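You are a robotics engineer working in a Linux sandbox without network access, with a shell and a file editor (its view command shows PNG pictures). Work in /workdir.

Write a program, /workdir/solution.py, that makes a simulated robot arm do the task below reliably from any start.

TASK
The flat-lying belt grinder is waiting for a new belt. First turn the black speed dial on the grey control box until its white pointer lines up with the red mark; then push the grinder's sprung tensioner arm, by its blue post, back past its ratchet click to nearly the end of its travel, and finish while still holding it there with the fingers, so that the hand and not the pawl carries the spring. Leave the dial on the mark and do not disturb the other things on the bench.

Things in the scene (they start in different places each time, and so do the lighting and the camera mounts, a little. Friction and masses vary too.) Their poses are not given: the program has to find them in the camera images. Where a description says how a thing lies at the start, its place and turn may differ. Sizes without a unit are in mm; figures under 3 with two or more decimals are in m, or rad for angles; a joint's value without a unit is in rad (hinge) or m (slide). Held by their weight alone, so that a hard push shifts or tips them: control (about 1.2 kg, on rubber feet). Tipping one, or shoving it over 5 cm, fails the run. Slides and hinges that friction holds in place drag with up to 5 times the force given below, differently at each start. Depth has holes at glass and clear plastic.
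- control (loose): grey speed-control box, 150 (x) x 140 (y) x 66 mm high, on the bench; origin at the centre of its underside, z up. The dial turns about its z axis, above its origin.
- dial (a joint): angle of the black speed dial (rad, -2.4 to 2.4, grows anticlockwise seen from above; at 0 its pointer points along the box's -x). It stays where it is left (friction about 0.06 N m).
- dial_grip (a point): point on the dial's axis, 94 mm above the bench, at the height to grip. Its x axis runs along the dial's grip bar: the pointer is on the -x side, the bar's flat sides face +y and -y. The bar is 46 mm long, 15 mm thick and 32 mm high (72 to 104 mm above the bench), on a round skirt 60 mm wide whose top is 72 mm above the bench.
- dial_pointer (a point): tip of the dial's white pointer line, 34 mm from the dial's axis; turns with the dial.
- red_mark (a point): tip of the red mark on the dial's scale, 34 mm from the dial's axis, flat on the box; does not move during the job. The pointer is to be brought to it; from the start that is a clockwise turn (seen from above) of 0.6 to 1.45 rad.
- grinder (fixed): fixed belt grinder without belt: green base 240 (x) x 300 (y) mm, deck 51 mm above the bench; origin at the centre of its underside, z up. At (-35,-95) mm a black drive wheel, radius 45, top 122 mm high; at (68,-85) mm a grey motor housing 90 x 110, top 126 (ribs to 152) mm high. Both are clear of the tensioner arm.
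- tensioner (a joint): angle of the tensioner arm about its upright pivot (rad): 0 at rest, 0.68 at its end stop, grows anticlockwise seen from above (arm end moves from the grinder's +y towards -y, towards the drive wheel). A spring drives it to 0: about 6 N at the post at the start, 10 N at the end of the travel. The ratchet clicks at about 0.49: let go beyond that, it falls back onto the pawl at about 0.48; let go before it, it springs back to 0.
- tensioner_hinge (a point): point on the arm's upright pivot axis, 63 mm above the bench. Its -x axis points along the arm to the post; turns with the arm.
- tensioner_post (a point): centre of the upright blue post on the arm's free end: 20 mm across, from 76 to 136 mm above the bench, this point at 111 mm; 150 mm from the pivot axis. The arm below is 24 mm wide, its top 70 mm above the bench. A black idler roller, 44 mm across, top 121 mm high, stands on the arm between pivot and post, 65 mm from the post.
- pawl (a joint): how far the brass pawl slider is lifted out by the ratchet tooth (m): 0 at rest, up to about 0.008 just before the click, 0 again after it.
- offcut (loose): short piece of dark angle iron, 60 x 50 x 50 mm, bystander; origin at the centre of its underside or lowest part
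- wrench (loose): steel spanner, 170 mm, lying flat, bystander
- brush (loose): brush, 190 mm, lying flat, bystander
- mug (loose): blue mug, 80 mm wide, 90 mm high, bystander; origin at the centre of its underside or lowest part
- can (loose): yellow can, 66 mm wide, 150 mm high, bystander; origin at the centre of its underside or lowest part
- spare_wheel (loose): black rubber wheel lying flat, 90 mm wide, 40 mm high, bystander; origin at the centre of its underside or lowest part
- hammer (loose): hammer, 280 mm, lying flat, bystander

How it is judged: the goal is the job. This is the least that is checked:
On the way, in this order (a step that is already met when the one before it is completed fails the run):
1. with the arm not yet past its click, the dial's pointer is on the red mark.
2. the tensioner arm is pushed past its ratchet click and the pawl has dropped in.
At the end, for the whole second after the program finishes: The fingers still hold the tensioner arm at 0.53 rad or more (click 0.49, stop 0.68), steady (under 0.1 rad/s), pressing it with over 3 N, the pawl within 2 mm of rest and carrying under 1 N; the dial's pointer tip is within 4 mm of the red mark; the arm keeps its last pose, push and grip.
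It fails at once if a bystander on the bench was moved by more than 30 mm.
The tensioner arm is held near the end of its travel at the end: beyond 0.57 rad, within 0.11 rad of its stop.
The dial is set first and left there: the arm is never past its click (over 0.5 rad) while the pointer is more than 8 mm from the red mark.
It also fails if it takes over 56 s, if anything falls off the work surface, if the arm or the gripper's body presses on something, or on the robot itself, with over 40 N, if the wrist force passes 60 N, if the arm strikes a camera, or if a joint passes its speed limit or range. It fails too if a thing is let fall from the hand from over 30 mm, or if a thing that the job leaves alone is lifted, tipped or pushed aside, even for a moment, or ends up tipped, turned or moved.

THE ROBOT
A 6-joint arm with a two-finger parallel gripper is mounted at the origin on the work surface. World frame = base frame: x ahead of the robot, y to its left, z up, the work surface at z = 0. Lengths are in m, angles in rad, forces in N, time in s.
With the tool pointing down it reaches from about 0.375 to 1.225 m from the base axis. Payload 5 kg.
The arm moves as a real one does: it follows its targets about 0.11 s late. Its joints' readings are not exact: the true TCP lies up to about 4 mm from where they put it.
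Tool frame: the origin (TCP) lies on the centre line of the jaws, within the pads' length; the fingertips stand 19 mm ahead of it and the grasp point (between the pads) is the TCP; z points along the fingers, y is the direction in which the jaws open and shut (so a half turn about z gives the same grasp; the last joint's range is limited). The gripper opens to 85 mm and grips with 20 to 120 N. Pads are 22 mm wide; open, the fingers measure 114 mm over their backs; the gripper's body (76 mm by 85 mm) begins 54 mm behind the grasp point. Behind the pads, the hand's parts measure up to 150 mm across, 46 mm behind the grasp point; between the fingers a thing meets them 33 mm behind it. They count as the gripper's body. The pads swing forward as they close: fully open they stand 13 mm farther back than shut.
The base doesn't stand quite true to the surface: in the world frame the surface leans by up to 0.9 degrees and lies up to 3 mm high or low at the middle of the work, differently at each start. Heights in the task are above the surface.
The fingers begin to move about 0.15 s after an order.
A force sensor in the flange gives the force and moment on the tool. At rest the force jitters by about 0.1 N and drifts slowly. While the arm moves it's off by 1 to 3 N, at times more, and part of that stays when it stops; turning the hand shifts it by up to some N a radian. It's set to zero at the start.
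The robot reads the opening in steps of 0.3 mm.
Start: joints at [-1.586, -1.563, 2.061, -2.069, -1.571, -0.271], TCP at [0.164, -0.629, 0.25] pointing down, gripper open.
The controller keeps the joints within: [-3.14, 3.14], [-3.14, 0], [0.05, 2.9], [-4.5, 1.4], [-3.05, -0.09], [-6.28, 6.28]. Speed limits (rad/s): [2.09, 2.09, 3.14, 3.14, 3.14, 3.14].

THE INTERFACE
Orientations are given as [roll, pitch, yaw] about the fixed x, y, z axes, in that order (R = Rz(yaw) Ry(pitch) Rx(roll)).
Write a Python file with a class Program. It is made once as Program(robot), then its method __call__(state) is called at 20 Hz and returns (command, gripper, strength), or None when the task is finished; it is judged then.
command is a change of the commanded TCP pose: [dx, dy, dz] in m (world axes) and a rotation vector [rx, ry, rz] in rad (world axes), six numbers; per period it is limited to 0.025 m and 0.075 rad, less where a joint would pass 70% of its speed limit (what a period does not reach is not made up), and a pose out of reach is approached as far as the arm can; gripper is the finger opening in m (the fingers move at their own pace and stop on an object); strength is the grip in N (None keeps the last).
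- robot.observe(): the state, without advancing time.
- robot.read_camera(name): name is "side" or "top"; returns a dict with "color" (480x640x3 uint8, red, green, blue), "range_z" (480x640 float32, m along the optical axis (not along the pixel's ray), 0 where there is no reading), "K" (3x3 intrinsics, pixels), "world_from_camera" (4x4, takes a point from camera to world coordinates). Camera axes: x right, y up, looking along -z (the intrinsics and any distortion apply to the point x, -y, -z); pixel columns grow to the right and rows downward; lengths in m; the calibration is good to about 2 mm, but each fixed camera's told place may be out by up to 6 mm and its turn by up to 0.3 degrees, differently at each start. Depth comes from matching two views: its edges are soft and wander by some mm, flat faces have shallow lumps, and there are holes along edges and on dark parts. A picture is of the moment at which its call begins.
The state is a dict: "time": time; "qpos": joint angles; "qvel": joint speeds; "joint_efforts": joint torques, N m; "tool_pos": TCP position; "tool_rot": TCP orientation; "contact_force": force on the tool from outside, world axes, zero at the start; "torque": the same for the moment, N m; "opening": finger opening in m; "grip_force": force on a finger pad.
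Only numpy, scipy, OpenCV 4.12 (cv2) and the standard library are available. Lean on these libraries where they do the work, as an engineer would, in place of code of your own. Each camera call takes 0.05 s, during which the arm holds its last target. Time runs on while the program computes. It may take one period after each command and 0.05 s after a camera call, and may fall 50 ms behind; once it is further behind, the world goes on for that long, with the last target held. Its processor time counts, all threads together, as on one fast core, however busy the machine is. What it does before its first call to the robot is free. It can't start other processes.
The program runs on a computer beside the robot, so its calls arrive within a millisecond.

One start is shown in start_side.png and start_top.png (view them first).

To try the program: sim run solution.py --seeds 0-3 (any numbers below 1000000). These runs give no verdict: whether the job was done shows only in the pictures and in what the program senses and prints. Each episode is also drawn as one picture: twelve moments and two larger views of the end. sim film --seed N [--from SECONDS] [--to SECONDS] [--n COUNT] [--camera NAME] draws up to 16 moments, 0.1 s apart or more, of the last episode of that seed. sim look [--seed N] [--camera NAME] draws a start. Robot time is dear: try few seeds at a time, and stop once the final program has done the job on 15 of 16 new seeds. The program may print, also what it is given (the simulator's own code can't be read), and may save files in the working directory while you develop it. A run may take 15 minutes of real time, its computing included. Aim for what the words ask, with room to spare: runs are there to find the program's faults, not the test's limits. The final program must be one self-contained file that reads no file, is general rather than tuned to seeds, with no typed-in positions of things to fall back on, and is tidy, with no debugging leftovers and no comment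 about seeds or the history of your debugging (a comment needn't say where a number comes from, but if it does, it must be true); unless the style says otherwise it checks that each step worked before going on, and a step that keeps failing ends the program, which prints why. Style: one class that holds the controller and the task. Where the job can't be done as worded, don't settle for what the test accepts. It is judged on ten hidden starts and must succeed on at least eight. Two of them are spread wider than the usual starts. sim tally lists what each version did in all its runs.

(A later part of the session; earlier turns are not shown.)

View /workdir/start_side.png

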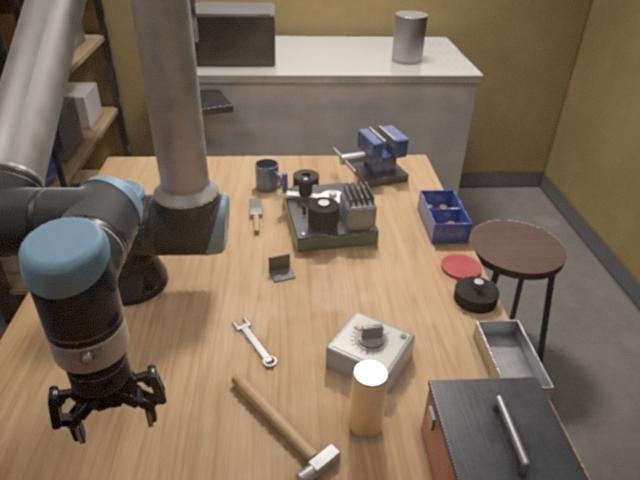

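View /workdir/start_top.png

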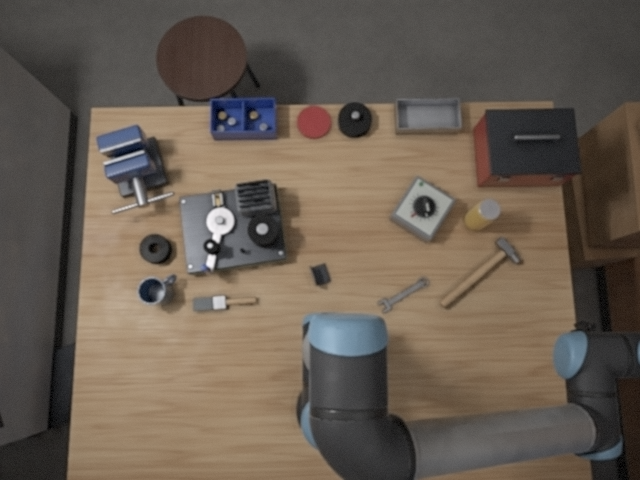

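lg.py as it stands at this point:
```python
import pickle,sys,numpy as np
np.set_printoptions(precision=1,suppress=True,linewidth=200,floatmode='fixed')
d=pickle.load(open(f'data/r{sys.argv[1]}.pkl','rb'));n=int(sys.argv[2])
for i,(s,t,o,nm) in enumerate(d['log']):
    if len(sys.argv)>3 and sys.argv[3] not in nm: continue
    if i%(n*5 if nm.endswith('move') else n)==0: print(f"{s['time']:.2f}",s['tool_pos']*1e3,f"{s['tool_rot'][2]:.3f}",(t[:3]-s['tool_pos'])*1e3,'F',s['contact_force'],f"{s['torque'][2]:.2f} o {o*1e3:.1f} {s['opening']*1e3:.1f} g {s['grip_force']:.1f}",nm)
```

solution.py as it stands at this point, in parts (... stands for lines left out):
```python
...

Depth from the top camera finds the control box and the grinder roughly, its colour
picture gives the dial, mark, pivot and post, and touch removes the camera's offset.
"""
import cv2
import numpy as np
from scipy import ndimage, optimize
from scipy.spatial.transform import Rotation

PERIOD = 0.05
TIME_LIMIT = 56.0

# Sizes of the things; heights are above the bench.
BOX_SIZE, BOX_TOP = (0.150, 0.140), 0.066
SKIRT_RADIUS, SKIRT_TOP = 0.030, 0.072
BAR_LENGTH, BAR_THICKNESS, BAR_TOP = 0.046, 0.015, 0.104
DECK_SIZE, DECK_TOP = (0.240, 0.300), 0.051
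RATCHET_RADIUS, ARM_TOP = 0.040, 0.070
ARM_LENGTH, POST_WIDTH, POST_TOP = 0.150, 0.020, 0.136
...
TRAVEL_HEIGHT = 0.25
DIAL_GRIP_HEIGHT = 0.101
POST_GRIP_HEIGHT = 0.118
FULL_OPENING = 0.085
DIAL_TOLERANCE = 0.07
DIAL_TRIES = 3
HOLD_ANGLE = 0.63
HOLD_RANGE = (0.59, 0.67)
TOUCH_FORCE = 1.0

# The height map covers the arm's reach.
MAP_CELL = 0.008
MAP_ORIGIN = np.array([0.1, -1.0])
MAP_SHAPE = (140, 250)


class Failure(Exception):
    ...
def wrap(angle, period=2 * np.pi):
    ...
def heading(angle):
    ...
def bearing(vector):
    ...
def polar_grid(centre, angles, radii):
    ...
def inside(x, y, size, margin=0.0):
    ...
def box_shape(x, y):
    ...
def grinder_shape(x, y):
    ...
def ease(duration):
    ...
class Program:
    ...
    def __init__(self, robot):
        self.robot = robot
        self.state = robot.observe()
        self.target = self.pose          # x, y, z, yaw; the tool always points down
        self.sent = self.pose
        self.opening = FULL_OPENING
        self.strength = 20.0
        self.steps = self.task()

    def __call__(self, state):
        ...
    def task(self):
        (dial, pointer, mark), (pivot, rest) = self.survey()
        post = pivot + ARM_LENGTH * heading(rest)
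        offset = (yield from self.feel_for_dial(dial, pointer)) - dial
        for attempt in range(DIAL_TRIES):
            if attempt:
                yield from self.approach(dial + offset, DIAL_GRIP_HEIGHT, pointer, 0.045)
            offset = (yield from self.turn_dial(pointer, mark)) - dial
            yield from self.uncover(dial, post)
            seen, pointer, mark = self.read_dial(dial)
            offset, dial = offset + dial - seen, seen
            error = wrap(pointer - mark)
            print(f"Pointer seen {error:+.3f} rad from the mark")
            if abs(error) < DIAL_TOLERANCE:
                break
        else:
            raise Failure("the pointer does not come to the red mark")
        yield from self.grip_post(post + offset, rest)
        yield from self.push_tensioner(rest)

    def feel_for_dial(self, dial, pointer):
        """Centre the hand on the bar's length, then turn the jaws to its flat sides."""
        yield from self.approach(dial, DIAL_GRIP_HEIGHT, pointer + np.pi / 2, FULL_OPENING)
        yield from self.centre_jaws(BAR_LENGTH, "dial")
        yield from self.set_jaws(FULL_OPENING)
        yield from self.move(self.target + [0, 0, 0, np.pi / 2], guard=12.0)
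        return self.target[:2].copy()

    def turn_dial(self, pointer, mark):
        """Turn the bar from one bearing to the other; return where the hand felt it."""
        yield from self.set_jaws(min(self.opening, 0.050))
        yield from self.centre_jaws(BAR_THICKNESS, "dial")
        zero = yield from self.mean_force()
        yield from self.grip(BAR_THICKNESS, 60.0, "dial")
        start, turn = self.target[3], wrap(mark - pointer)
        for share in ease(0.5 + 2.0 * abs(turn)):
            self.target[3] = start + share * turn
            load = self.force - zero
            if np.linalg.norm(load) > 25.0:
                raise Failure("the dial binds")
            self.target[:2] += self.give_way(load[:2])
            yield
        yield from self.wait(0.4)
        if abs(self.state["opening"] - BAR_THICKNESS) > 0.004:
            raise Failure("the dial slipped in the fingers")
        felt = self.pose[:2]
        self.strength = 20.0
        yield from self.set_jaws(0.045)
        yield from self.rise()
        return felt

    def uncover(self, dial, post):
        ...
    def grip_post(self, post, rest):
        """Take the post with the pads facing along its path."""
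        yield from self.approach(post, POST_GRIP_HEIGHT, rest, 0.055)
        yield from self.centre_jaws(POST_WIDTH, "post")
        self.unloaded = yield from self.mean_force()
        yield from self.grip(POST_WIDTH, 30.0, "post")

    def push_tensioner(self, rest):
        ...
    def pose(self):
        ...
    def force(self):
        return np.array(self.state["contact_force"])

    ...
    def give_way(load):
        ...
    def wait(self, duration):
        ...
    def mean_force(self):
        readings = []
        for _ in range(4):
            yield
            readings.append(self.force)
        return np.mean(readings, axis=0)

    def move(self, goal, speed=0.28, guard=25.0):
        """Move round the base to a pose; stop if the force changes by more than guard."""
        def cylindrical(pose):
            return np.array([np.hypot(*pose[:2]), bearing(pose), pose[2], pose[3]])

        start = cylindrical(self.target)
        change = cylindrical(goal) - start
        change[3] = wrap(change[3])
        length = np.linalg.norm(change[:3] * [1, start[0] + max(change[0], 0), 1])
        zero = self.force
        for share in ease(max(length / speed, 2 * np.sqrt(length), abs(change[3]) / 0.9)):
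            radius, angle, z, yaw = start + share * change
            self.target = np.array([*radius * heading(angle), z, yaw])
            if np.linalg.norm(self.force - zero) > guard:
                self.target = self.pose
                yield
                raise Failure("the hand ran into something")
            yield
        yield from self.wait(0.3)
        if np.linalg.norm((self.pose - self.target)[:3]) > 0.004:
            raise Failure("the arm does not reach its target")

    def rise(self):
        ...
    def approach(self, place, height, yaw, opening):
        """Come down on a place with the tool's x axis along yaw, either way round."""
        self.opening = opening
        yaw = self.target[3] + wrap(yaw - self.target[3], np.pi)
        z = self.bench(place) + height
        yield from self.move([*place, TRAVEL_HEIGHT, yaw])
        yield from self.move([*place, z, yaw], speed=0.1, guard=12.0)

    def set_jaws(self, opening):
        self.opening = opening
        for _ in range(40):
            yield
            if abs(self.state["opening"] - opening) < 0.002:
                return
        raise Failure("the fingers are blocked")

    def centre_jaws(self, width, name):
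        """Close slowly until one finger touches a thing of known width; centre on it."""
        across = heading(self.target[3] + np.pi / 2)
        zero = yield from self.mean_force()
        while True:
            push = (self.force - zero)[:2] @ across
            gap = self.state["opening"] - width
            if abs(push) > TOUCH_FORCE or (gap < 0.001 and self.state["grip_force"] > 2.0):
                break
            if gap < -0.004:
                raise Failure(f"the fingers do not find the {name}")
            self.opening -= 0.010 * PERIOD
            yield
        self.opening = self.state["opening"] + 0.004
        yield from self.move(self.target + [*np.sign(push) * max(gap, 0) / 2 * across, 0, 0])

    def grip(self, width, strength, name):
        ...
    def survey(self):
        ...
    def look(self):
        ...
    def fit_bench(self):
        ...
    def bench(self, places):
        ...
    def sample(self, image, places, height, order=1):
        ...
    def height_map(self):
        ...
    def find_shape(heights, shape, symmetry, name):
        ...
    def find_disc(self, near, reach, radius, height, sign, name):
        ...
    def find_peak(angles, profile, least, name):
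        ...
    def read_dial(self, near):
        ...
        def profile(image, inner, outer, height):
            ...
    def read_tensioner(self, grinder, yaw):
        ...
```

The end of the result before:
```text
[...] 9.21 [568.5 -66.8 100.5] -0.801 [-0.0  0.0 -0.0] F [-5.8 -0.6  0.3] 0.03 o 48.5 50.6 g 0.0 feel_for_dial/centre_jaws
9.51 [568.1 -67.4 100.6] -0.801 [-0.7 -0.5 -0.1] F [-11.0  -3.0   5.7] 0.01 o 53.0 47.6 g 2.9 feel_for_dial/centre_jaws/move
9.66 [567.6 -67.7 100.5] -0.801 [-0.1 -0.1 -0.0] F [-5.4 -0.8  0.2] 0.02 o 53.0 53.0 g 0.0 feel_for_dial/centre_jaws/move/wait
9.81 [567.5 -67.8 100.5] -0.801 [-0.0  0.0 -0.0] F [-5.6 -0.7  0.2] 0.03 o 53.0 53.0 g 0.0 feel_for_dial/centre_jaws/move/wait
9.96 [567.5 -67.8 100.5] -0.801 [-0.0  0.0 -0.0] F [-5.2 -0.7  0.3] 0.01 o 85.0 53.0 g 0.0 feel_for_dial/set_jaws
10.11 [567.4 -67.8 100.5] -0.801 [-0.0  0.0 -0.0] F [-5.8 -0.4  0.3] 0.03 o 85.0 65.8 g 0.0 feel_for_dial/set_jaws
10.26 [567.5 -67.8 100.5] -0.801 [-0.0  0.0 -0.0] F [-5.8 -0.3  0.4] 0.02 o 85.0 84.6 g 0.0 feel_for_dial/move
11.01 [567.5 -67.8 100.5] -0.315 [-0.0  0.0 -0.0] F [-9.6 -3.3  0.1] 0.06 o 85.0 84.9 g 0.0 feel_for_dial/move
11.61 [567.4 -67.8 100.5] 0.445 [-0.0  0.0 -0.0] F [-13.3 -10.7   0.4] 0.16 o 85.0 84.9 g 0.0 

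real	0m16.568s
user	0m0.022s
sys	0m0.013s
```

```bash
cd /workdir; cat > ed.py <<'E'
s=open('solution.py').read()
def R(a,b):
    global s
    assert s.count(a)==1,(s.count(a),a)
    s=s.replace(a,b)
def save(): open('solution.py','w').write(s); open('dev.py','w').write(s+open('tail.txt').read())
E
python3 - <<'E'
from ed import *
R('''        self.steps = self.task()
''','''        self.free_readings = []          # (yaw, force) with nothing touching the hand
        self.force_bias = np.zeros(5)
        self.steps = self.task()
''')
R('''        return np.array(self.state["contact_force"])
''','''        """Force on the tool, less the sensor's bias."""
        return self.state["contact_force"] - bias_terms(self.pose[3]) @ self.force_bias

    def learn_bias(self):
        """Add a reading taken in free motion to the least-squares fit of the bias."""
        terms = bias_terms(self.pose[3])
        self.bias_weight += terms.T @ terms
        self.force_bias += np.linalg.solve(self.bias_weight, terms.T @ self.force)
''')
R('''        self.free_readings = []          # (yaw, force) with nothing touching the hand
        self.force_bias = np.zeros(5)
''','''        self.force_bias = np.zeros(5)
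        self.bias_weight = 0.01 * np.eye(5)
''')
R('''def ease(''','''def bias_terms(yaw):
    """The force sensor's bias has a part fixed in the world and one that turns with the hand."""
    c, s = heading(yaw)
    return np.array([[1, 0, 0, c, -s], [0, 1, 0, s, c], [0, 0, 1, 0, 0]])


def ease(''')
R('from scipy.spatial.transform import Rotation\n','')
R(''', guard=25.0):
        """Move round the base to a pose; stop if the force changes by more than guard."""''','''):
        """Move freely round the base to a pose; stop on meeting anything."""''')
R('np.pi / 2], guard=12.0)','np.pi / 2])')
R('speed=0.1, guard=12.0','speed=0.1')
R('''        zero = self.force
        for share''','''        for share''')
R('np.linalg.norm(self.force - zero) > guard','np.linalg.norm(self.force) > COLLISION_FORCE')
R('''ran into something")
''','''ran into something")
            self.learn_bias()
''')
R('TOUCH_FORCE = 1.0\n','TOUCH_FORCE = 1.0\nCOLLISION_FORCE = 15.0\n')
R('''        across = heading(self.target[3] + np.pi / 2)
''','''        across = heading(self.target[3] + np.pi / 2)
        yield from self.set_jaws(width + 2 * doubt)
''')
R('def centre_jaws(self, width, name)','def centre_jaws(self, width, doubt, name)')
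R('centre_jaws(BAR_LENGTH, "dial")','centre_jaws(BAR_LENGTH, SEEN_DOUBT, "dial")')
R('''        yield from self.set_jaws(min(self.opening, 0.050))
        yield from self.centre_jaws(BAR_THICKNESS, "dial")''','''        yield from self.centre_jaws(BAR_THICKNESS, doubt, "dial")''')
R('def turn_dial(self, pointer, mark)','def turn_dial(self, pointer, mark, doubt)')
R('''            offset = (yield from self.turn_dial(pointer, mark)) - dial
''','''            felt = yield from self.turn_dial(pointer, mark, FELT_DOUBT if attempt else SEEN_DOUBT)
''')
R('''        offset = (yield from self.feel_for_dial(dial, pointer)) - dial
''','''        yield from self.feel_for_dial(dial, pointer)
''')
R('approach(dial + offset, DIAL','approach(felt, DIAL')
R('''            seen, pointer, mark = self.read_dial(dial)
            offset, dial = offset + dial - seen, seen
''','''            dial, pointer, mark = self.read_dial(dial)
''')
R('grip_post(post + offset','grip_post(post + felt - dial')
R('        return self.target[:2].copy()\n','')
R('centre_jaws(POST_WIDTH, "post")','centre_jaws(POST_WIDTH, FELT_DOUBT, "post")')
R('TOUCH_FORCE = 1.0\n','''SEEN_DOUBT = 0.016      # how far off a place from the camera alone may be
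FELT_DOUBT = 0.009      # the same, once the hand has touched the dial
TOUCH_FORCE = 1.0
''')
R('''        yield from self.move(self.target + [*np.sign(push) * max(gap, 0) / 2 * across, 0, 0])
''','''        start = self.target[:2].copy()
        for share in ease(0.25):
            self.target[:2] = start + share * np.sign(push) * max(gap, 0) / 2 * across
            yield
        yield from self.wait(0.3)
''')
save()
E
time sim run dev.py --seeds 0; python3 lg.py 2108683 2 | awk '$1>7.5'
```

```text
seed 0: ran (32.66 s, 0.26 s of it while the program computed)
  peaks (forces smoothed over 0.04 s; joint_speed as a share of its limit): {'wrist_N': 50.4, 'joint_speed': 0.42}
  printed:
    Pointer seen -0.024 rad from the mark
    Stopped: the tensioner jams at 0.47 rad
    KEY 2108683
seed 0 drawn, picture: /workdir/pics/film_10_0.png
1 run
7.51 [568.5 -66.8 100.5] -0.801 [-0.0  0.0 -0.0] F [-5.8 -0.1  0.2] 0.02 o 60.5 62.6 g 0.0 feel_for_dial/centre_jaws
7.61 [568.5 -66.8 100.5] -0.801 [-0.0  0.0 -0.0] F [-5.6 -0.3  0.4] 0.03 o 59.5 61.5 g 0.0 feel_for_dial/centre_jaws
7.71 [568.5 -66.8 100.5] -0.801 [-0.0  0.0  0.0] F [-5.8 -0.4  0.5] 0.02 o 58.5 60.4 g 0.0 feel_for_dial/centre_jaws
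7.81 [568.5 -66.8 100.5] -0.801 [0.0 0.0 0.0] F [-5.5 -0.5  0.2] 0.02 o 57.5 59.6 g 0.0 feel_for_dial/centre_jaws
7.91 [568.5 -66.8 100.5] -0.801 [-0.0  0.0 -0.0] F [-5.7 -0.5  0.2] 0.02 o 56.5 58.5 g 0.0 feel_for_dial/centre_jaws
8.01 [568.5 -66.8 100.5] -0.801 [-0.0 -0.0 -0.0] F [-5.6 -0.4  0.6] 0.02 o 55.5 57.4 g 0.0 feel_for_dial/centre_jaws
8.11 [568.5 -66.8 100.5] -0.801 [-0.0  0.0 -0.0] F [-5.3 -0.4  0.2] 0.01 o 54.5 56.6 g 0.0 feel_for_dial/centre_jaws
8.21 [568.5 -66.8 100.5] -0.801 [0.0 0.0 0.0] F [-5.6 -0.3  0.7] 0.02 o 53.5 55.5 g 0.0 feel_for_dial/centre_jaws
8.31 [568.5 -66.8 100.5] -0.801 [-0.0  0.0  0.0] F [-5.7 -0.4  0.6] 0.02 o 52.5 54.4 g 0.0 feel_for_dial/centre_jaws
8.41 [568.5 -66.8 100.5] -0.801 [-0.0  0.0 -0.0] F [-5.7 -0.5  0.4] 0.02 o 51.5 53.6 g 0.0 feel_for_dial/centre_jaws
8.51 [568.5 -66.8 100.5] -0.801 [-0.0  0.0 -0.0] F [-5.6 -0.2  0.2] 0.03 o 50.5 52.5 g 0.0 feel_for_dial/centre_jaws
8.61 [568.5 -66.8 100.5] -0.801 [-0.0  0.0  0.0] F [-5.7 -0.5  0.5] 0.03 o 49.5 51.4 g 0.0 feel_for_dial/centre_jaws
8.71 [568.5 -66.8 100.5] -0.801 [-0.0  0.0 -0.0] F [-5.4 -0.6  0.3] 0.03 o 48.5 50.6 g 0.0 feel_for_dial/centre_jaws
8.81 [568.5 -66.8 100.5] -0.801 [-0.0  0.0 -0.0] F [-5.6 -0.5  0.6] 0.02 o 47.5 49.5 g 0.0 feel_for_dial/centre_jaws
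8.91 [568.4 -67.0 100.5] -0.801 [-0.3 -0.2 -0.1] F [-10.5  -2.7   5.5] 0.00 o 53.0 48.7 g 2.5 feel_for_dial/centre_jaws
9.01 [568.2 -67.3 100.6] -0.801 [-0.6 -0.4 -0.1] F [-12.5  -3.8   7.4] 0.01 o 53.0 47.6 g 3.7 feel_for_dial/centre_jaws
9.11 [567.8 -67.5 100.5] -0.801 [-0.4 -0.3 -0.0] F [-6.0 -0.6  0.3] 0.02 o 53.0 53.0 g 0.0 feel_for_dial/centre_jaws/wait
9.21 [567.5 -67.7 100.5] -0.801 [-0.1 -0.1 -0.0] F [-5.9 -0.7  0.1] 0.03 o 53.0 53.0 g 0.0 feel_for_dial/centre_jaws/wait
9.31 [567.5 -67.8 100.5] -0.801 [-0.0 -0.0 -0.0] F [-5.5 -0.7  0.4] 0.02 o 53.0 53.0 g 0.0 feel_for_dial/centre_jaws/wait
9.41 [567.5 -67.8 100.5] -0.801 [-0.0  0.0 -0.0] F [-5.6 -0.1  0.4] 0.03 o 85.0 53.0 g 0.0 feel_for_dial/set_jaws
9.51 [567.4 -67.8 100.5] -0.801 [-0.0  0.0 -0.0] F [-5.4 -0.2  0.1] 0.02 o 85.0 53.0 g 0.0 feel_for_dial/set_jaws
9.61 [567.4 -67.8 100.5] -0.801 [-0.0  0.0 -0.0] F [-5.4 -0.4  0.4] 0.02 o 85.0 58.8 g 0.0 feel_for_dial/set_jaws
9.71 [567.4 -67.8 100.5] -0.801 [-0.0  0.0 -0.0] F [-5.4 -0.1  0.1] 0.02 o 85.0 72.9 g 0.0 feel_for_dial/set_jaws
10.01 [567.5 -67.8 100.5] -0.782 [-0.0 -0.0  0.0] F [-6.1 -0.1 -0.3] 0.02 o 85.0 84.9 g 0.0 feel_for_dial/move
10.51 [567.5 -67.8 100.5] -0.376 [-0.0  0.0 -0.0] F [-9.0 -3.2  0.7] 0.06 o 85.0 84.9 g 0.0 feel_for_dial/move
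11.01 [567.5 -67.8 100.5] 0.274 [-0.0  0.0 -0.0] F [-12.3  -8.8   0.1] 0.12 o 85.0 84.9 g 0.0 feel_for_dial/move
11.51 [567.4 -67.8 100.5] 0.730 [-0.0  0.0 -0.0] F [-12.0 -13.3  -0.8] 0.16 o 85.0 84.9 g 0.0 feel_for_dial/move
11.61 [567.4 -67.8 100.5] 0.759 [-0.0  0.0 -0.0] F [-12.4 -13.7   0.3] 0.16 o 85.0 84.9 g 0.0 feel_for_dial/move/wait
11.71 [567.4 -67.8 100.5] 0.768 [-0.0  0.0  0.0] F [-12.1 -13.6   0.6] 0.15 o 85.0 84.9 g 0.0 feel_for_dial/move/wait
11.81 [567.4 -67.8 100.5] 0.769 [-0.0  0.0  0.0] F [-11.9 -13.6   0.2] 0.16 o 85.0 84.9 g 0.0 feel_for_dial/move/wait
11.91 [567.4 -67.8 100.5] 0.770 [-0.0  0.0  0.0] F [-12.0 -13.8   0.5] 0.16 o 47.0 84.9 g 0.0 turn_dial/centre_jaws/set_jaws
12.01 [567.5 -67.8 100.5] 0.770 [-0.0  0.0 -0.0] F [-11.7 -14.0  -0.1] 0.15 o 47.0 84.9 g 0.0 turn_dial/centre_jaws/set_jaws
12.11 [567.4 -67.8 100.5] 0.770 [0.0 0.0 0.0] F [-11.7 -13.8   0.2] 0.16 o 47.0 72.9 g 0.0 turn_dial/centre_jaws/set_jaws
12.21 [567.5 -67.8 100.5] 0.770 [-0.0  0.0 -0.0] F [-12.2 -13.7   0.5] 0.17 o 47.0 58.5 g 0.0 turn_dial/centre_jaws/set_jaws
12.31 [567.4 -67.8 100.5] 0.770 [ 0.0 -0.0  0.0] F [-12.1 -13.7   0.4] 0.16 o 47.0 47.1 g 0.0 turn_dial/centre_jaws/mean_force
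12.41 [567.5 -67.8 100.5] 0.770 [-0.0  0.0 -0.0] F [-12.1 -13.6   0.1] 0.16 o 47.0 47.1 g 0.0 turn_dial/centre_jaws/mean_force
12.51 [567.4 -67.8 100.5] 0.770 [-0.0  0.0  0.0] F [-11.7 -13.4   0.1] 0.15 o 46.5 47.1 g 0.0 turn_dial/centre_jaws
12.61 [567.4 -67.8 100.5] 0.770 [-0.0  0.0 -0.0] F [-11.8 -13.8   0.3] 0.16 o 45.5 47.1 g 0.0 turn_dial/centre_jaws
12.71 [567.4 -67.8 100.5] 0.770 [ 0.0 -0.0  0.0] F [-11.7 -13.5   0.3] 0.15 o 44.5 46.5 g 0.0 turn_dial/centre_jaws
12.81 [567.5 -67.8 100.5] 0.770 [-0.0  0.0 -0.0] F [-11.4 -13.0   0.3] 0.16 o 43.5 45.4 g 0.0 turn_dial/centre_jaws
12.91 [567.4 -67.8 100.5] 0.770 [-0.0  0.0 -0.0] F [-11.9 -13.8   0.2] 0.16 o 42.5 44.6 g 0.0 turn_dial/centre_jaws
13.01 [567.5 -67.8 100.5] 0.770 [-0.0 -0.0 -0.0] F [-11.5 -13.8   0.4] 0.16 o 41.5 43.5 g 0.0 turn_dial/centre_jaws
13.11 [567.5 -67.8 100.5] 0.770 [-0.0  0.0 -0.0] F [-11.7 -13.5   0.0] 0.16 o 40.5 42.4 g 0.0 turn_dial/centre_jaws
13.21 [567.4 -67.8 100.5] 0.770 [-0.0  0.0 -0.0] F [-11.7 -13.7   0.2] 0.17 o 39.5 41.6 g 0.0 turn_dial/centre_jaws
13.31 [567.4 -67.8 100.5] 0.770 [0.0 0.0 0.0] F [-11.7 -13.5   0.2] 0.16 o 38.5 40.5 g 0.0 turn_dial/centre_jaws
13.41 [567.4 -67.8 100.5] 0.770 [-0.0  0.0  0.0] F [-11.9 -14.0   0.1] 0.17 o 37.5 39.4 g 0.0 turn_dial/centre_jaws
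13.51 [567.4 -67.8 100.5] 0.770 [-0.0  0.0 -0.0] F [-11.8 -13.6   0.3] 0.16 o 36.5 38.6 g 0.0 turn_dial/centre_jaws
13.61 [567.4 -67.8 100.5] 0.770 [-0.0  0.0  0.0] F [-11.7 -13.5   0.4] 0.16 o 35.5 37.5 g 0.0 turn_dial/centre_jaws
13.71 [567.4 -67.8 100.5] 0.770 [-0.0  0.0  0.0] F [-11.7 -13.8   0.4] 0.16 o 34.5 36.4 g 0.0 turn_dial/centre_jaws
13.81 [567.4 -67.8 100.5] 0.770 [-0.0  0.0 -0.0] F [-12.2 -13.6   0.2] 0.15 o 33.5 35.6 g 0.0 turn_dial/centre_jaws
13.91 [567.4 -67.8 100.5] 0.770 [-0.0  0.0  0.0] F [-11.8 -13.6   0.6] 0.16 o 32.5 34.5 g 0.0 turn_dial/centre_jaws
14.01 [567.4 -67.8 100.5] 0.770 [-0.0  0.0 -0.0] F [-12.1 -13.5   0.3] 0.16 o 31.5 33.5 g 0.0 turn_dial/centre_jaws
14.11 [567.4 -67.8 100.5] 0.770 [-0.0  0.0 -0.0] F [-11.9 -13.5   0.3] 0.16 o 30.5 32.6 g 0.0 turn_dial/centre_jaws
14.21 [567.4 -67.8 100.5] 0.770 [-0.0  0.0 -0.0] F [-11.8 -13.7   0.6] 0.16 o 29.5 31.6 g 0.0 turn_dial/centre_jaws
14.31 [567.4 -67.8 100.5] 0.770 [0.0 0.0 0.0] F [-11.7 -13.8   0.2] 0.16 o 28.5 30.5 g 0.0 turn_dial/centre_jaws
14.41 [567.5 -67.8 100.5] 0.770 [-0.0  0.0 -0.0] F [-12.1 -13.4   0.3] 0.16 o 27.5 29.6 g 0.0 turn_dial/centre_jaws
14.51 [567.4 -67.8 100.5] 0.770 [ 0.0 -0.0  0.0] F [-11.8 -13.3   0.4] 0.16 o 26.5 28.6 g 0.0 turn_dial/centre_jaws
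14.61 [567.4 -67.8 100.5] 0.770 [-0.0  0.0 -0.0] F [-11.9 -13.7   0.3] 0.16 o 25.5 27.5 g 0.0 turn_dial/centre_jaws
14.71 [567.4 -67.8 100.5] 0.770 [-0.0  0.0  0.0] F [-11.7 -13.7   0.3] 0.16 o 24.5 26.4 g 0.0 turn_dial/centre_jaws
14.81 [567.4 -67.8 100.4] 0.770 [-0.4  0.4  0.0] F [-12.5 -12.6   1.5] 0.18 o 29.6 25.6 g 0.7 turn_dial/centre_jaws
14.91 [567.1 -67.4 100.4] 0.770 [-2.1  2.0  0.0] F [-14.5 -11.7   3.5] 0.18 o 29.6 24.5 g 1.7 turn_dial/centre_jaws
15.01 [566.0 -66.3 100.5] 0.770 [-2.3  2.3 -0.0] F [-12.3 -14.2   0.1] 0.17 o 29.6 28.8 g 0.0 turn_dial/centre_jaws
15.11 [564.5 -64.7 100.5] 0.770 [-0.7  0.7  0.0] F [-12.1 -13.4   0.1] 0.16 o 29.6 29.6 g 0.0 turn_dial/centre_jaws/wait
15.21 [563.9 -64.1 100.5] 0.770 [-0.1  0.1  0.0] F [-12.3 -14.2  -0.0] 0.16 o 29.6 29.6 g 0.0 turn_dial/centre_jaws/wait
15.31 [563.8 -64.0 100.5] 0.770 [-0.0  0.0 -0.0] F [-12.1 -14.1   0.2] 0.16 o 29.6 29.6 g 0.0 turn_dial/centre_jaws/wait
15.41 [563.8 -64.0 100.5] 0.770 [-0.0  0.0  0.0] F [-11.9 -14.4   0.5] 0.17 o 29.6 29.6 g 0.0 turn_dial/mean_force
15.51 [563.8 -64.0 100.5] 0.770 [-0.0  0.0 -0.0] F [-12.1 -14.4  -0.0] 0.16 o 29.6 29.6 g 0.0 turn_dial/mean_force
15.61 [563.8 -64.0 100.5] 0.770 [-0.0  0.0  0.0] F [-12.4 -14.4  -0.0] 0.16 o 19.0 29.6 g 0.0 turn_dial/grip/set_jaws
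15.71 [563.8 -64.0 100.5] 0.770 [0.0 0.0 0.0] F [-11.9 -13.9   0.3] 0.17 o 19.0 29.6 g 0.0 turn_dial/grip/set_jaws
15.81 [563.8 -64.0 100.5] 0.770 [-0.0  0.0 -0.0] F [-12.1 -14.7   0.2] 0.16 o 18.0 19.3 g 0.0 turn_dial/grip
15.91 [563.8 -64.0 100.5] 0.770 [-0.0  0.0  0.0] F [-12.2 -13.8   0.1] 0.16 o 16.0 19.0 g 0.0 turn_dial/grip
16.01 [563.8 -64.0 100.5] 0.770 [-0.0  0.0 -0.0] F [-12.0 -14.1   0.2] 0.16 o 14.0 18.0 g 0.0 turn_dial/grip
16.11 [563.8 -64.0 100.5] 0.770 [-0.0  0.0 -0.0] F [-12.1 -14.4  -0.2] 0.16 o 12.0 16.0 g 0.0 turn_dial/grip
16.21 [563.8 -64.0 100.5] 0.770 [-0.0  0.0 -0.1] F [-13.5 -14.0   2.9] 0.31 o 0.0 14.7 g 25.8 turn_dial/grip/wait
16.31 [563.8 -64.0 100.6] 0.770 [-0.1  0.0 -0.1] F [-14.7 -13.8   5.7] 0.31 o 0.0 13.9 g 59.6 turn_dial/grip/wait
16.41 [563.8 -64.0 100.6] 0.770 [-0.1  0.0 -0.1] F [-14.6 -13.5   5.6] 0.31 o 0.0 13.9 g 59.6 turn_dial/grip/wait
16.51 [563.8 -64.0 100.6] 0.770 [-0.1  0.0 -0.1] F [-14.6 -13.4   5.4] 0.31 o 0.0 13.9 g 59.6 turn_dial/grip/wait
16.61 [563.8 -64.0 100.6] 0.770 [-0.1  0.0 -0.1] F [-14.3 -13.4   5.1] 0.31 o 0.0 13.9 g 59.6 turn_dial/grip/wait
16.71 [563.8 -64.0 100.6] 0.770 [-0.1  0.0 -0.1] F [-14.1 -13.4   5.7] 0.31 o 0.0 13.9 g 59.6 turn_dial
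16.81 [563.8 -64.0 100.6] 0.769 [-0.1  0.0 -0.1] F [-14.7 -13.1   5.3] 0.32 o 0.0 13.9 g 59.6 turn_dial
16.91 [563.8 -64.1 100.6] 0.764 [-0.1  0.0 -0.1] F [-13.2 -13.8   4.8] 0.32 o 0.0 13.9 g 59.5 turn_dial
17.01 [563.8 -64.1 100.6] 0.752 [-0.1  0.0 -0.1] F [-13.1 -14.1   4.4] 0.31 o 0.0 13.9 g 59.5 turn_dial
17.11 [563.8 -64.1 100.6] 0.731 [-0.1  0.0 -0.1] F [-13.4 -13.1   5.3] 0.31 o 0.0 13.9 g 59.5 turn_dial
17.21 [563.8 -64.1 100.6] 0.704 [-0.1  0.0 -0.1] F [-13.3 -13.2   3.7] 0.31 o 0.0 13.9 g 59.5 turn_dial
17.31 [563.8 -64.1 100.6] 0.671 [-0.1  0.0 -0.1] F [-14.4 -12.9   3.9] 0.31 o 0.0 13.9 g 59.5 turn_dial
17.41 [563.8 -64.1 100.6] 0.632 [-0.1  0.0 -0.1] F [-13.5 -12.6   3.6] 0.30 o 0.0 13.9 g 59.5 turn_dial
17.51 [563.8 -64.1 100.6] 0.587 [-0.1  0.0 -0.1] F [-13.8 -12.3   3.4] 0.30 o 0.0 13.9 g 59.4 turn_dial
17.61 [563.8 -64.1 100.6] 0.539 [-0.1  0.0 -0.1] F [-14.0 -10.4   3.8] 0.30 o 0.0 13.9 g 59.4 turn_dial
17.71 [563.8 -64.1 100.6] 0.487 [-0.1  0.0 -0.1] F [-15.1 -11.0   4.2] 0.30 o 0.0 13.9 g 59.4 turn_dial
17.81 [563.8 -64.1 100.6] 0.432 [-0.1  0.1 -0.1] F [-13.8 -10.6   4.2] 0.29 o 0.0 13.9 g 59.4 turn_dial
17.91 [563.8 -64.1 100.6] 0.376 [-0.1  0.1 -0.1] F [-13.5  -9.4   3.5] 0.28 o 0.0 13.9 g 59.4 turn_dial
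18.01 [563.8 -64.1 100.6] 0.317 [-0.1  0.1 -0.1] F [-13.9  -9.1   4.0] 0.27 o 0.0 13.9 g 59.4 turn_dial
18.11 [563.8 -64.1 100.6] 0.258 [-0.1  0.1 -0.1] F [-13.8  -8.8   3.8] 0.27 o 0.0 13.9 g 59.4 turn_dial
18.21 [563.8 -64.1 100.6] 0.199 [-0.1  0.1 -0.2] F [-14.6  -8.8   3.5] 0.26 o 0.0 13.9 g 59.4 turn_dial
18.31 [563.7 -64.1 100.6] 0.141 [-0.1  0.1 -0.1] F [-13.1  -8.4   4.6] 0.26 o 0.0 13.9 g 59.4 turn_dial
18.41 [563.7 -64.1 100.6] 0.084 [-0.1  0.1 -0.2] F [-13.3  -7.4   4.6] 0.25 o 0.0 13.9 g 59.4 turn_dial
18.51 [563.7 -64.1 100.6] 0.029 [-0.1  0.1 -0.1] F [-13.2  -6.5   4.2] 0.25 o 0.0 13.9 g 59.4 turn_dial
18.61 [563.7 -64.1 100.6] -0.023 [-0.1  0.1 -0.1] F [-13.3  -5.9   4.0] 0.24 o 0.0 13.9 g 59.4 turn_dial
18.71 [563.7 -64.1 100.6] -0.072 [-0.1  0.1 -0.2] F [-12.3  -5.5   4.3] 0.24 o 0.0 13.9 g 59.4 turn_dial
18.81 [563.7 -64.1 100.6] -0.117 [-0.1  0.1 -0.1] F [-11.6  -4.5   4.5] 0.23 o 0.0 13.9 g 59.4 turn_dial
18.91 [563.7 -64.1 100.6] -0.156 [-0.1  0.1 -0.1] F [-11.3  -5.5   4.1] 0.22 o 0.0 13.9 g 59.4 turn_dial
19.01 [563.7 -64.1 100.6] -0.190 [-0.1  0.1 -0.2] F [-12.1  -5.5   3.5] 0.23 o 0.0 13.9 g 59.4 turn_dial
19.11 [563.7 -64.1 100.6] -0.218 [-0.1  0.1 -0.1] F [-11.8  -5.1   4.5] 0.22 o 0.0 13.9 g 59.4 turn_dial
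19.21 [563.7 -64.1 100.6] -0.239 [-0.1  0.1 -0.1] F [-11.9  -4.4   4.4] 0.22 o 0.0 13.9 g 59.4 turn_dial
19.31 [563.7 -64.1 100.6] -0.252 [-0.1  0.1 -0.1] F [-11.8  -4.4   4.1] 0.21 o 0.0 13.9 g 59.4 turn_dial/wait
19.41 [563.7 -64.1 100.6] -0.257 [-0.1  0.1 -0.1] F [-11.9  -4.3   4.3] 0.22 o 0.0 13.9 g 59.4 turn_dial/wait
19.51 [563.7 -64.1 100.6] -0.258 [-0.1  0.1 -0.1] F [-11.6  -4.6   4.2] 0.21 o 0.0 13.9 g 59.4 turn_dial/wait
19.61 [563.7 -64.1 100.6] -0.259 [-0.1  0.1 -0.1] F [-11.5  -4.2   4.0] 0.22 o 0.0 13.9 g 59.4 turn_dial/wait
19.71 [563.7 -64.1 100.6] -0.259 [-0.1  0.1 -0.1] F [-11.8  -4.2   4.5] 0.22 o 45.0 13.9 g 59.4 turn_dial/set_jaws
19.81 [563.7 -64.1 100.6] -0.259 [-0.1  0.1 -0.1] F [-11.1  -4.2   4.0] 0.21 o 45.0 13.9 g 59.4 turn_dial/set_jaws
19.91 [563.6 -64.1 100.5] -0.259 [-0.0  0.0 -0.0] F [-10.0  -3.6  -0.3] 0.06 o 45.0 19.9 g 0.0 turn_dial/set_jaws
20.01 [563.6 -64.0 100.5] -0.259 [-0.0  0.0 -0.0] F [-10.3  -3.5  -0.3] 0.07 o 45.0 34.5 g 0.0 turn_dial/set_jaws
20.51 [563.6 -64.1 147.2] -0.259 [-0.0  0.0 41.9] F [-11.3  -3.9  -1.6] 0.06 o 45.0 44.9 g 0.0 turn_dial/rise/move
20.91 [564.1 -64.2 241.4] -0.259 [-0.4  0.2  8.6] F [-10.2  -3.9   0.0] 0.07 o 45.0 44.9 g 0.0 turn_dial/rise/move/wait
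21.01 [564.0 -64.2 248.7] -0.259 [-0.4  0.1  1.3] F [-10.7  -3.2   0.3] 0.06 o 45.0 44.9 g 0.0 turn_dial/rise/move/wait
21.11 [563.8 -64.1 249.9] -0.259 [-0.1  0.0  0.1] F [-10.0  -3.8   0.1] 0.07 o 45.0 44.9 g 0.0 turn_dial/rise/move/wait
21.51 [560.9 -38.0 250.0] -0.259 [-7.3 42.4  0.0] F [-10.7  -4.8  -1.1] 0.06 o 45.0 44.9 g 0.0 uncover/move
22.01 [511.3 127.2 250.1] -0.259 [-25.1  45.3  -0.1] F [-9.6 -1.8  0.6] 0.06 o 45.0 44.9 g 0.0 uncover/move
22.41 [461.2 208.9 250.0] -0.258 [-2.4  3.2 -0.0] F [-10.7  -2.6  -0.3] 0.06 o 45.0 44.9 g 0.0 uncover/move/wait
22.51 [459.1 211.6 250.0] -0.258 [-0.4  0.5 -0.0] F [-10.2  -3.2   0.2] 0.06 o 45.0 44.9 g 0.0 uncover/move/wait
22.61 [458.8 212.1 250.0] -0.258 [-0.0  0.1 -0.0] F [-10.4  -3.8  -0.0] 0.07 o 45.0 44.9 g 0.0 uncover/move/wait
23.26 [442.7 242.7 250.0] -0.254 [-20.4  32.5  -0.0] F [-10.2  -4.5   0.6] 0.07 o 55.0 54.9 g 0.0 grip_post/approach/move
23.66 [391.8 315.6 250.0] -0.240 [-5.7  6.8 -0.0] F [-12.0  -2.9  -0.8] 0.07 o 55.0 54.9 g 0.0 grip_post/approach/move/wait
23.76 [387.1 321.1 250.0] -0.239 [-1.1  1.3 -0.0] F [-10.4  -3.0   0.0] 0.06 o 55.0 54.9 g 0.0 grip_post/approach/move/wait
23.86 [386.2 322.2 250.0] -0.239 [-0.1  0.2 -0.0] F [-10.0  -3.9  -0.3] 0.06 o 55.0 54.9 g 0.0 grip_post/approach/move/wait
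24.26 [386.2 322.5 241.5] -0.239 [ -0.2  -0.1 -14.6] F [-9.3 -3.7  0.7] 0.07 o 55.0 54.9 g 0.0 grip_post/approach/move
24.76 [386.2 322.5 178.7] -0.239 [ -0.1  -0.0 -22.0] F [-11.5  -3.8  -0.5] 0.06 o 55.0 54.9 g 0.0 grip_post/approach/move
25.26 [385.9 322.4 124.0] -0.239 [ 0.1  0.1 -3.0] F [-10.1  -4.4  -0.2] 0.07 o 55.0 54.9 g 0.0 grip_post/approach/move/wait
25.36 [385.9 322.3 121.5] -0.239 [ 0.1  0.1 -0.5] F [-10.4  -3.5   0.0] 0.07 o 55.0 54.9 g 0.0 grip_post/approach/move/wait
25.46 [386.0 322.4 121.0] -0.239 [ 0.0  0.0 -0.0] F [-10.7  -3.5   0.1] 0.07 o 55.0 54.9 g 0.0 grip_post/approach/move/wait
25.56 [386.0 322.4 121.0] -0.239 [ 0.0  0.0 -0.0] F [-10.4  -3.3   0.1] 0.07 o 38.0 54.9 g 0.0 grip_post/centre_jaws/set_jaws
25.66 [386.0 322.4 121.0] -0.239 [-0.0  0.0 -0.0] F [-10.2  -3.4   0.4] 0.06 o 38.0 54.9 g 0.0 grip_post/centre_jaws/set_jaws
25.76 [386.0 322.4 121.0] -0.239 [-0.0  0.0  0.0] F [-10.1  -3.4   0.4] 0.07 o 38.0 49.2 g 0.0 grip_post/centre_jaws/set_jaws
25.86 [386.0 322.4 121.0] -0.239 [ 0.0  0.0 -0.0] F [-10.4  -3.3   0.7] 0.07 o 38.0 38.1 g 0.0 grip_post/centre_jaws/mean_force
25.96 [386.0 322.4 121.0] -0.239 [-0.0  0.0 -0.0] F [-10.5  -3.8   0.5] 0.07 o 38.0 38.1 g 0.0 grip_post/centre_jaws/mean_force
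26.06 [386.0 322.4 121.0] -0.239 [-0.0  0.0 -0.0] F [-10.3  -3.8   1.0] 0.07 o 37.5 38.1 g 0.0 grip_post/centre_jaws
26.16 [386.0 322.4 121.0] -0.239 [-0.0 -0.0 -0.0] F [-10.3  -3.8   0.2] 0.07 o 36.5 38.1 g 0.0 grip_post/centre_jaws
26.26 [386.0 322.4 121.0] -0.239 [-0.0  0.0 -0.0] F [-10.1  -3.6   0.6] 0.07 o 35.5 37.5 g 0.0 grip_post/centre_jaws
26.36 [386.0 322.4 121.0] -0.239 [-0.0  0.0  0.0] F [-10.2  -3.6   0.6] 0.07 o 34.5 36.4 g 0.0 grip_post/centre_jaws
26.46 [386.0 322.4 121.0] -0.239 [-0.0  0.0 -0.0] F [-10.4  -3.4   0.8] 0.07 o 33.5 35.6 g 0.0 grip_post/centre_jaws
26.56 [386.0 322.4 121.0] -0.239 [-0.0  0.0 -0.0] F [-10.2  -2.8   0.3] 0.07 o 32.5 34.5 g 0.0 grip_post/centre_jaws
26.66 [386.0 322.4 121.0] -0.239 [-0.0  0.0 -0.0] F [-10.2  -3.4   0.9] 0.06 o 31.5 33.5 g 0.0 grip_post/centre_jaws
26.76 [386.0 322.4 121.0] -0.239 [-0.1 -0.6  0.0] F [-10.8  -5.4   1.2] 0.07 o 36.6 32.6 g 0.8 grip_post/centre_jaws
26.86 [386.0 321.9 121.0] -0.239 [-0.9 -3.5  0.0] F [-12.2  -6.2   3.7] 0.06 o 36.6 31.6 g 1.5 grip_post/centre_jaws
26.96 [385.5 320.0 121.0] -0.239 [-1.0 -3.7 -0.0] F [-10.5  -3.5   0.7] 0.07 o 36.6 35.9 g 0.0 grip_post/centre_jaws
27.06 [384.8 317.4 121.0] -0.239 [-0.3 -1.2  0.0] F [-10.0  -3.6  -0.2] 0.07 o 36.6 36.7 g 0.0 grip_post/centre_jaws/wait
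27.16 [384.6 316.5 121.0] -0.239 [-0.0 -0.2  0.0] F [-10.1  -3.6  -0.2] 0.07 o 36.6 36.7 g 0.0 grip_post/centre_jaws/wait
27.26 [384.5 316.3 121.0] -0.239 [-0.0 -0.0 -0.0] F [-9.9 -3.0 -0.3] 0.06 o 36.6 36.7 g 0.0 grip_post/centre_jaws/wait
27.36 [384.5 316.3 121.0] -0.239 [-0.0 -0.0 -0.0] F [-10.1  -3.1  -0.2] 0.07 o 36.6 36.7 g 0.0 grip_post/mean_force
27.46 [384.5 316.3 121.0] -0.239 [-0.0  0.0 -0.0] F [-10.2  -3.3  -0.4] 0.07 o 36.6 36.7 g 0.0 grip_post/mean_force
27.56 [384.5 316.3 121.0] -0.239 [-0.0  0.0 -0.0] F [-9.9 -3.4 -0.3] 0.07 o 24.0 36.7 g 0.0 grip_post/grip/set_jaws
27.66 [384.5 316.3 121.0] -0.239 [-0.0  0.0 -0.0] F [-9.8 -3.0 -0.1] 0.07 o 24.0 36.7 g 0.0 grip_post/grip/set_jaws
27.76 [384.5 316.3 121.0] -0.239 [-0.0  0.0 -0.0] F [-10.0  -2.8  -0.3] 0.07 o 23.0 24.5 g 0.0 grip_post/grip
27.86 [384.5 316.3 121.0] -0.239 [-0.0  0.0 -0.0] F [-9.9 -3.3 -0.2] 0.07 o 21.0 23.9 g 0.0 grip_post/grip
27.96 [384.5 316.3 121.0] -0.239 [-0.0 -0.0 -0.0] F [-10.1  -3.3  -0.5] 0.07 o 19.0 23.1 g 0.0 grip_post/grip
28.06 [384.5 316.3 121.0] -0.239 [-0.0  0.0 -0.0] F [-9.6 -3.1  0.0] 0.07 o 17.0 20.9 g 0.0 grip_post/grip
28.16 [384.5 316.3 121.0] -0.239 [-0.0 -0.0 -0.0] F [-11.8  -4.4   2.4] 0.06 o 0.0 19.6 g 23.5 grip_post/grip/wait
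28.26 [384.5 316.3 121.1] -0.239 [-0.0 -0.0 -0.1] F [-12.1  -4.1   2.2] 0.07 o 0.0 19.3 g 32.2 grip_post/grip/wait
28.36 [384.5 316.3 121.0] -0.239 [-0.0 -0.0 -0.1] F [-11.7  -4.3   2.7] 0.06 o 0.0 19.3 g 32.2 grip_post/grip/wait
28.46 [384.6 316.3 121.0] -0.239 [-0.0 -0.0 -0.1] F [-12.1  -4.0   2.4] 0.06 o 0.0 19.3 g 32.2 grip_post/grip/wait
28.56 [384.5 316.3 121.0] -0.239 [-0.0 -0.0 -0.1] F [-12.2  -4.6   2.7] 0.07 o 0.0 19.3 g 32.2 grip_post/grip/wait
28.66 [384.5 316.3 121.0] -0.239 [-0.0 -0.1 -0.0] F [-11.9  -4.7   2.6] 0.07 o 0.0 19.3 g 32.2 push_tensioner
28.76 [384.5 316.3 121.1] -0.239 [-0.1 -0.4 -0.0] F [-11.6  -4.0   2.1] 0.05 o 0.0 19.3 g 32.1 push_tensioner
28.86 [384.5 316.1 121.1] -0.238 [-0.2 -0.9 -0.1] F [-9.9 -0.7 -0.3] 0.03 o 0.0 19.3 g 31.6 push_tensioner
28.96 [384.4 315.8 121.1] -0.234 [-0.4 -1.5 -0.2] F [-8.2  2.4 -3.1] -0.00 o 0.0 19.3 g 31.3 push_tensioner
29.06 [384.3 315.0 121.1] -0.229 [-0.5 -2.0 -0.2] F [-8.6  2.5 -2.1] -0.01 o 0.0 19.3 g 31.3 push_tensioner
29.16 [384.1 314.0 121.1] -0.222 [-0.6 -2.4 -0.1] F [-7.9  1.4 -1.5] -0.01 o 0.0 19.3 g 31.3 push_tensioner
29.26 [383.8 312.6 121.1] -0.212 [-0.7 -2.9 -0.2] F [-8.6  2.4 -2.7] -0.00 o 0.0 19.3 g 31.3 push_tensioner
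29.36 [383.5 311.0 121.1] -0.201 [-0.8 -3.3 -0.2] F [-7.7  2.9 -2.9] -0.01 o 0.0 19.3 g 31.3 push_tensioner
29.46 [383.1 309.1 121.1] -0.188 [-0.8 -3.6 -0.3] F [-8.0  3.6 -2.8] 0.00 o 0.0 19.3 g 31.3 push_tensioner
29.56 [382.8 307.0 121.0] -0.174 [-0.9 -4.0 -0.3] F [-8.0  3.2 -3.0] 0.02 o 0.0 19.3 g 31.4 push_tensioner
29.66 [382.4 304.7 121.0] -0.158 [-0.9 -4.3 -0.4] F [-7.4  2.6 -2.4] 0.01 o 0.0 19.3 g 31.4 push_tensioner
29.76 [382.1 302.2 120.9] -0.141 [-0.9 -4.6 -0.3] F [-7.9  3.9 -0.7] 0.02 o 0.0 19.3 g 31.5 push_tensioner
29.86 [381.8 299.5 120.9] -0.123 [-0.8 -4.9 -0.3] F [-6.5  3.5 -2.3] 0.03 o 0.0 19.3 g 31.5 push_tensioner
29.96 [381.5 296.6 120.9] -0.104 [-0.6 -5.1 -0.5] F [-6.4  3.6 -3.0] 0.04 o 0.0 19.3 g 31.4 push_tensioner
30.06 [381.4 293.6 120.8] -0.084 [-0.6 -5.3 -0.4] F [-9.9  3.0  1.2] 0.03 o 0.0 19.3 g 31.7 push_tensioner
30.16 [381.2 290.5 120.8] -0.062 [-0.5 -5.5 -0.3] F [-10.0   3.3   1.2] 0.04 o 0.0 19.3 g 31.9 push_tensioner
30.26 [381.1 287.3 120.8] -0.041 [-0.4 -5.6 -0.4] F [-8.2  4.1 -1.4] 0.06 o 0.0 19.3 g 31.7 push_tensioner
30.36 [381.1 283.9 120.8] -0.018 [-0.2 -5.7 -0.4] F [-6.9  3.0 -3.7] 0.06 o 0.0 19.3 g 31.6 push_tensioner
30.46 [381.1 280.5 120.7] 0.005 [ 0.0 -5.8 -0.4] F [-9.3  3.1 -0.8] 0.06 o 0.0 19.3 g 31.8 push_tensioner
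30.56 [381.3 277.1 120.7] 0.028 [ 0.0 -5.9 -0.3] F [-12.3   2.8   2.2] 0.06 o 0.0 19.3 g 32.1 push_tensioner
30.66 [381.5 273.6 120.7] 0.051 [ 0.1 -5.9 -0.3] F [-10.2   3.8   0.2] 0.06 o 0.0 19.3 g 32.0 push_tensioner
30.76 [381.8 270.3 120.7] 0.075 [ 0.4 -6.1 -0.5] F [-8.2 13.4 -4.3] -0.02 o 0.0 19.3 g 31.8 push_tensioner
30.86 [382.2 267.2 120.7] 0.099 [ 0.8 -6.4 -0.7] F [-10.9  22.2  -3.5] -0.12 o 0.0 19.3 g 32.1 push_tensioner
30.96 [382.7 263.4 120.4] 0.122 [ 0.5 -6.0  0.1] F [-19.4   0.5  11.7] 0.05 o 0.0 19.3 g 33.5 push_tensioner
31.06 [383.2 259.7 120.6] 0.145 [ 0.4 -5.8  0.4] F [-12.2   1.9   0.8] 0.10 o 0.0 19.3 g 32.8 push_tensioner
31.16 [383.7 256.3 120.9] 0.168 [ 1.9 -5.3 -1.6] F [  4.9   6.3 -22.2] 0.12 o 0.0 19.3 g 30.5 push_tensioner
31.26 [384.7 253.1 120.2] 0.190 [ 1.2 -5.3 -0.2] F [-29.9  -1.3  21.8] 0.10 o 0.0 19.3 g 34.9 push_tensioner

real	0m32.364s
user	0m0.027s
sys	0m0.004s
```

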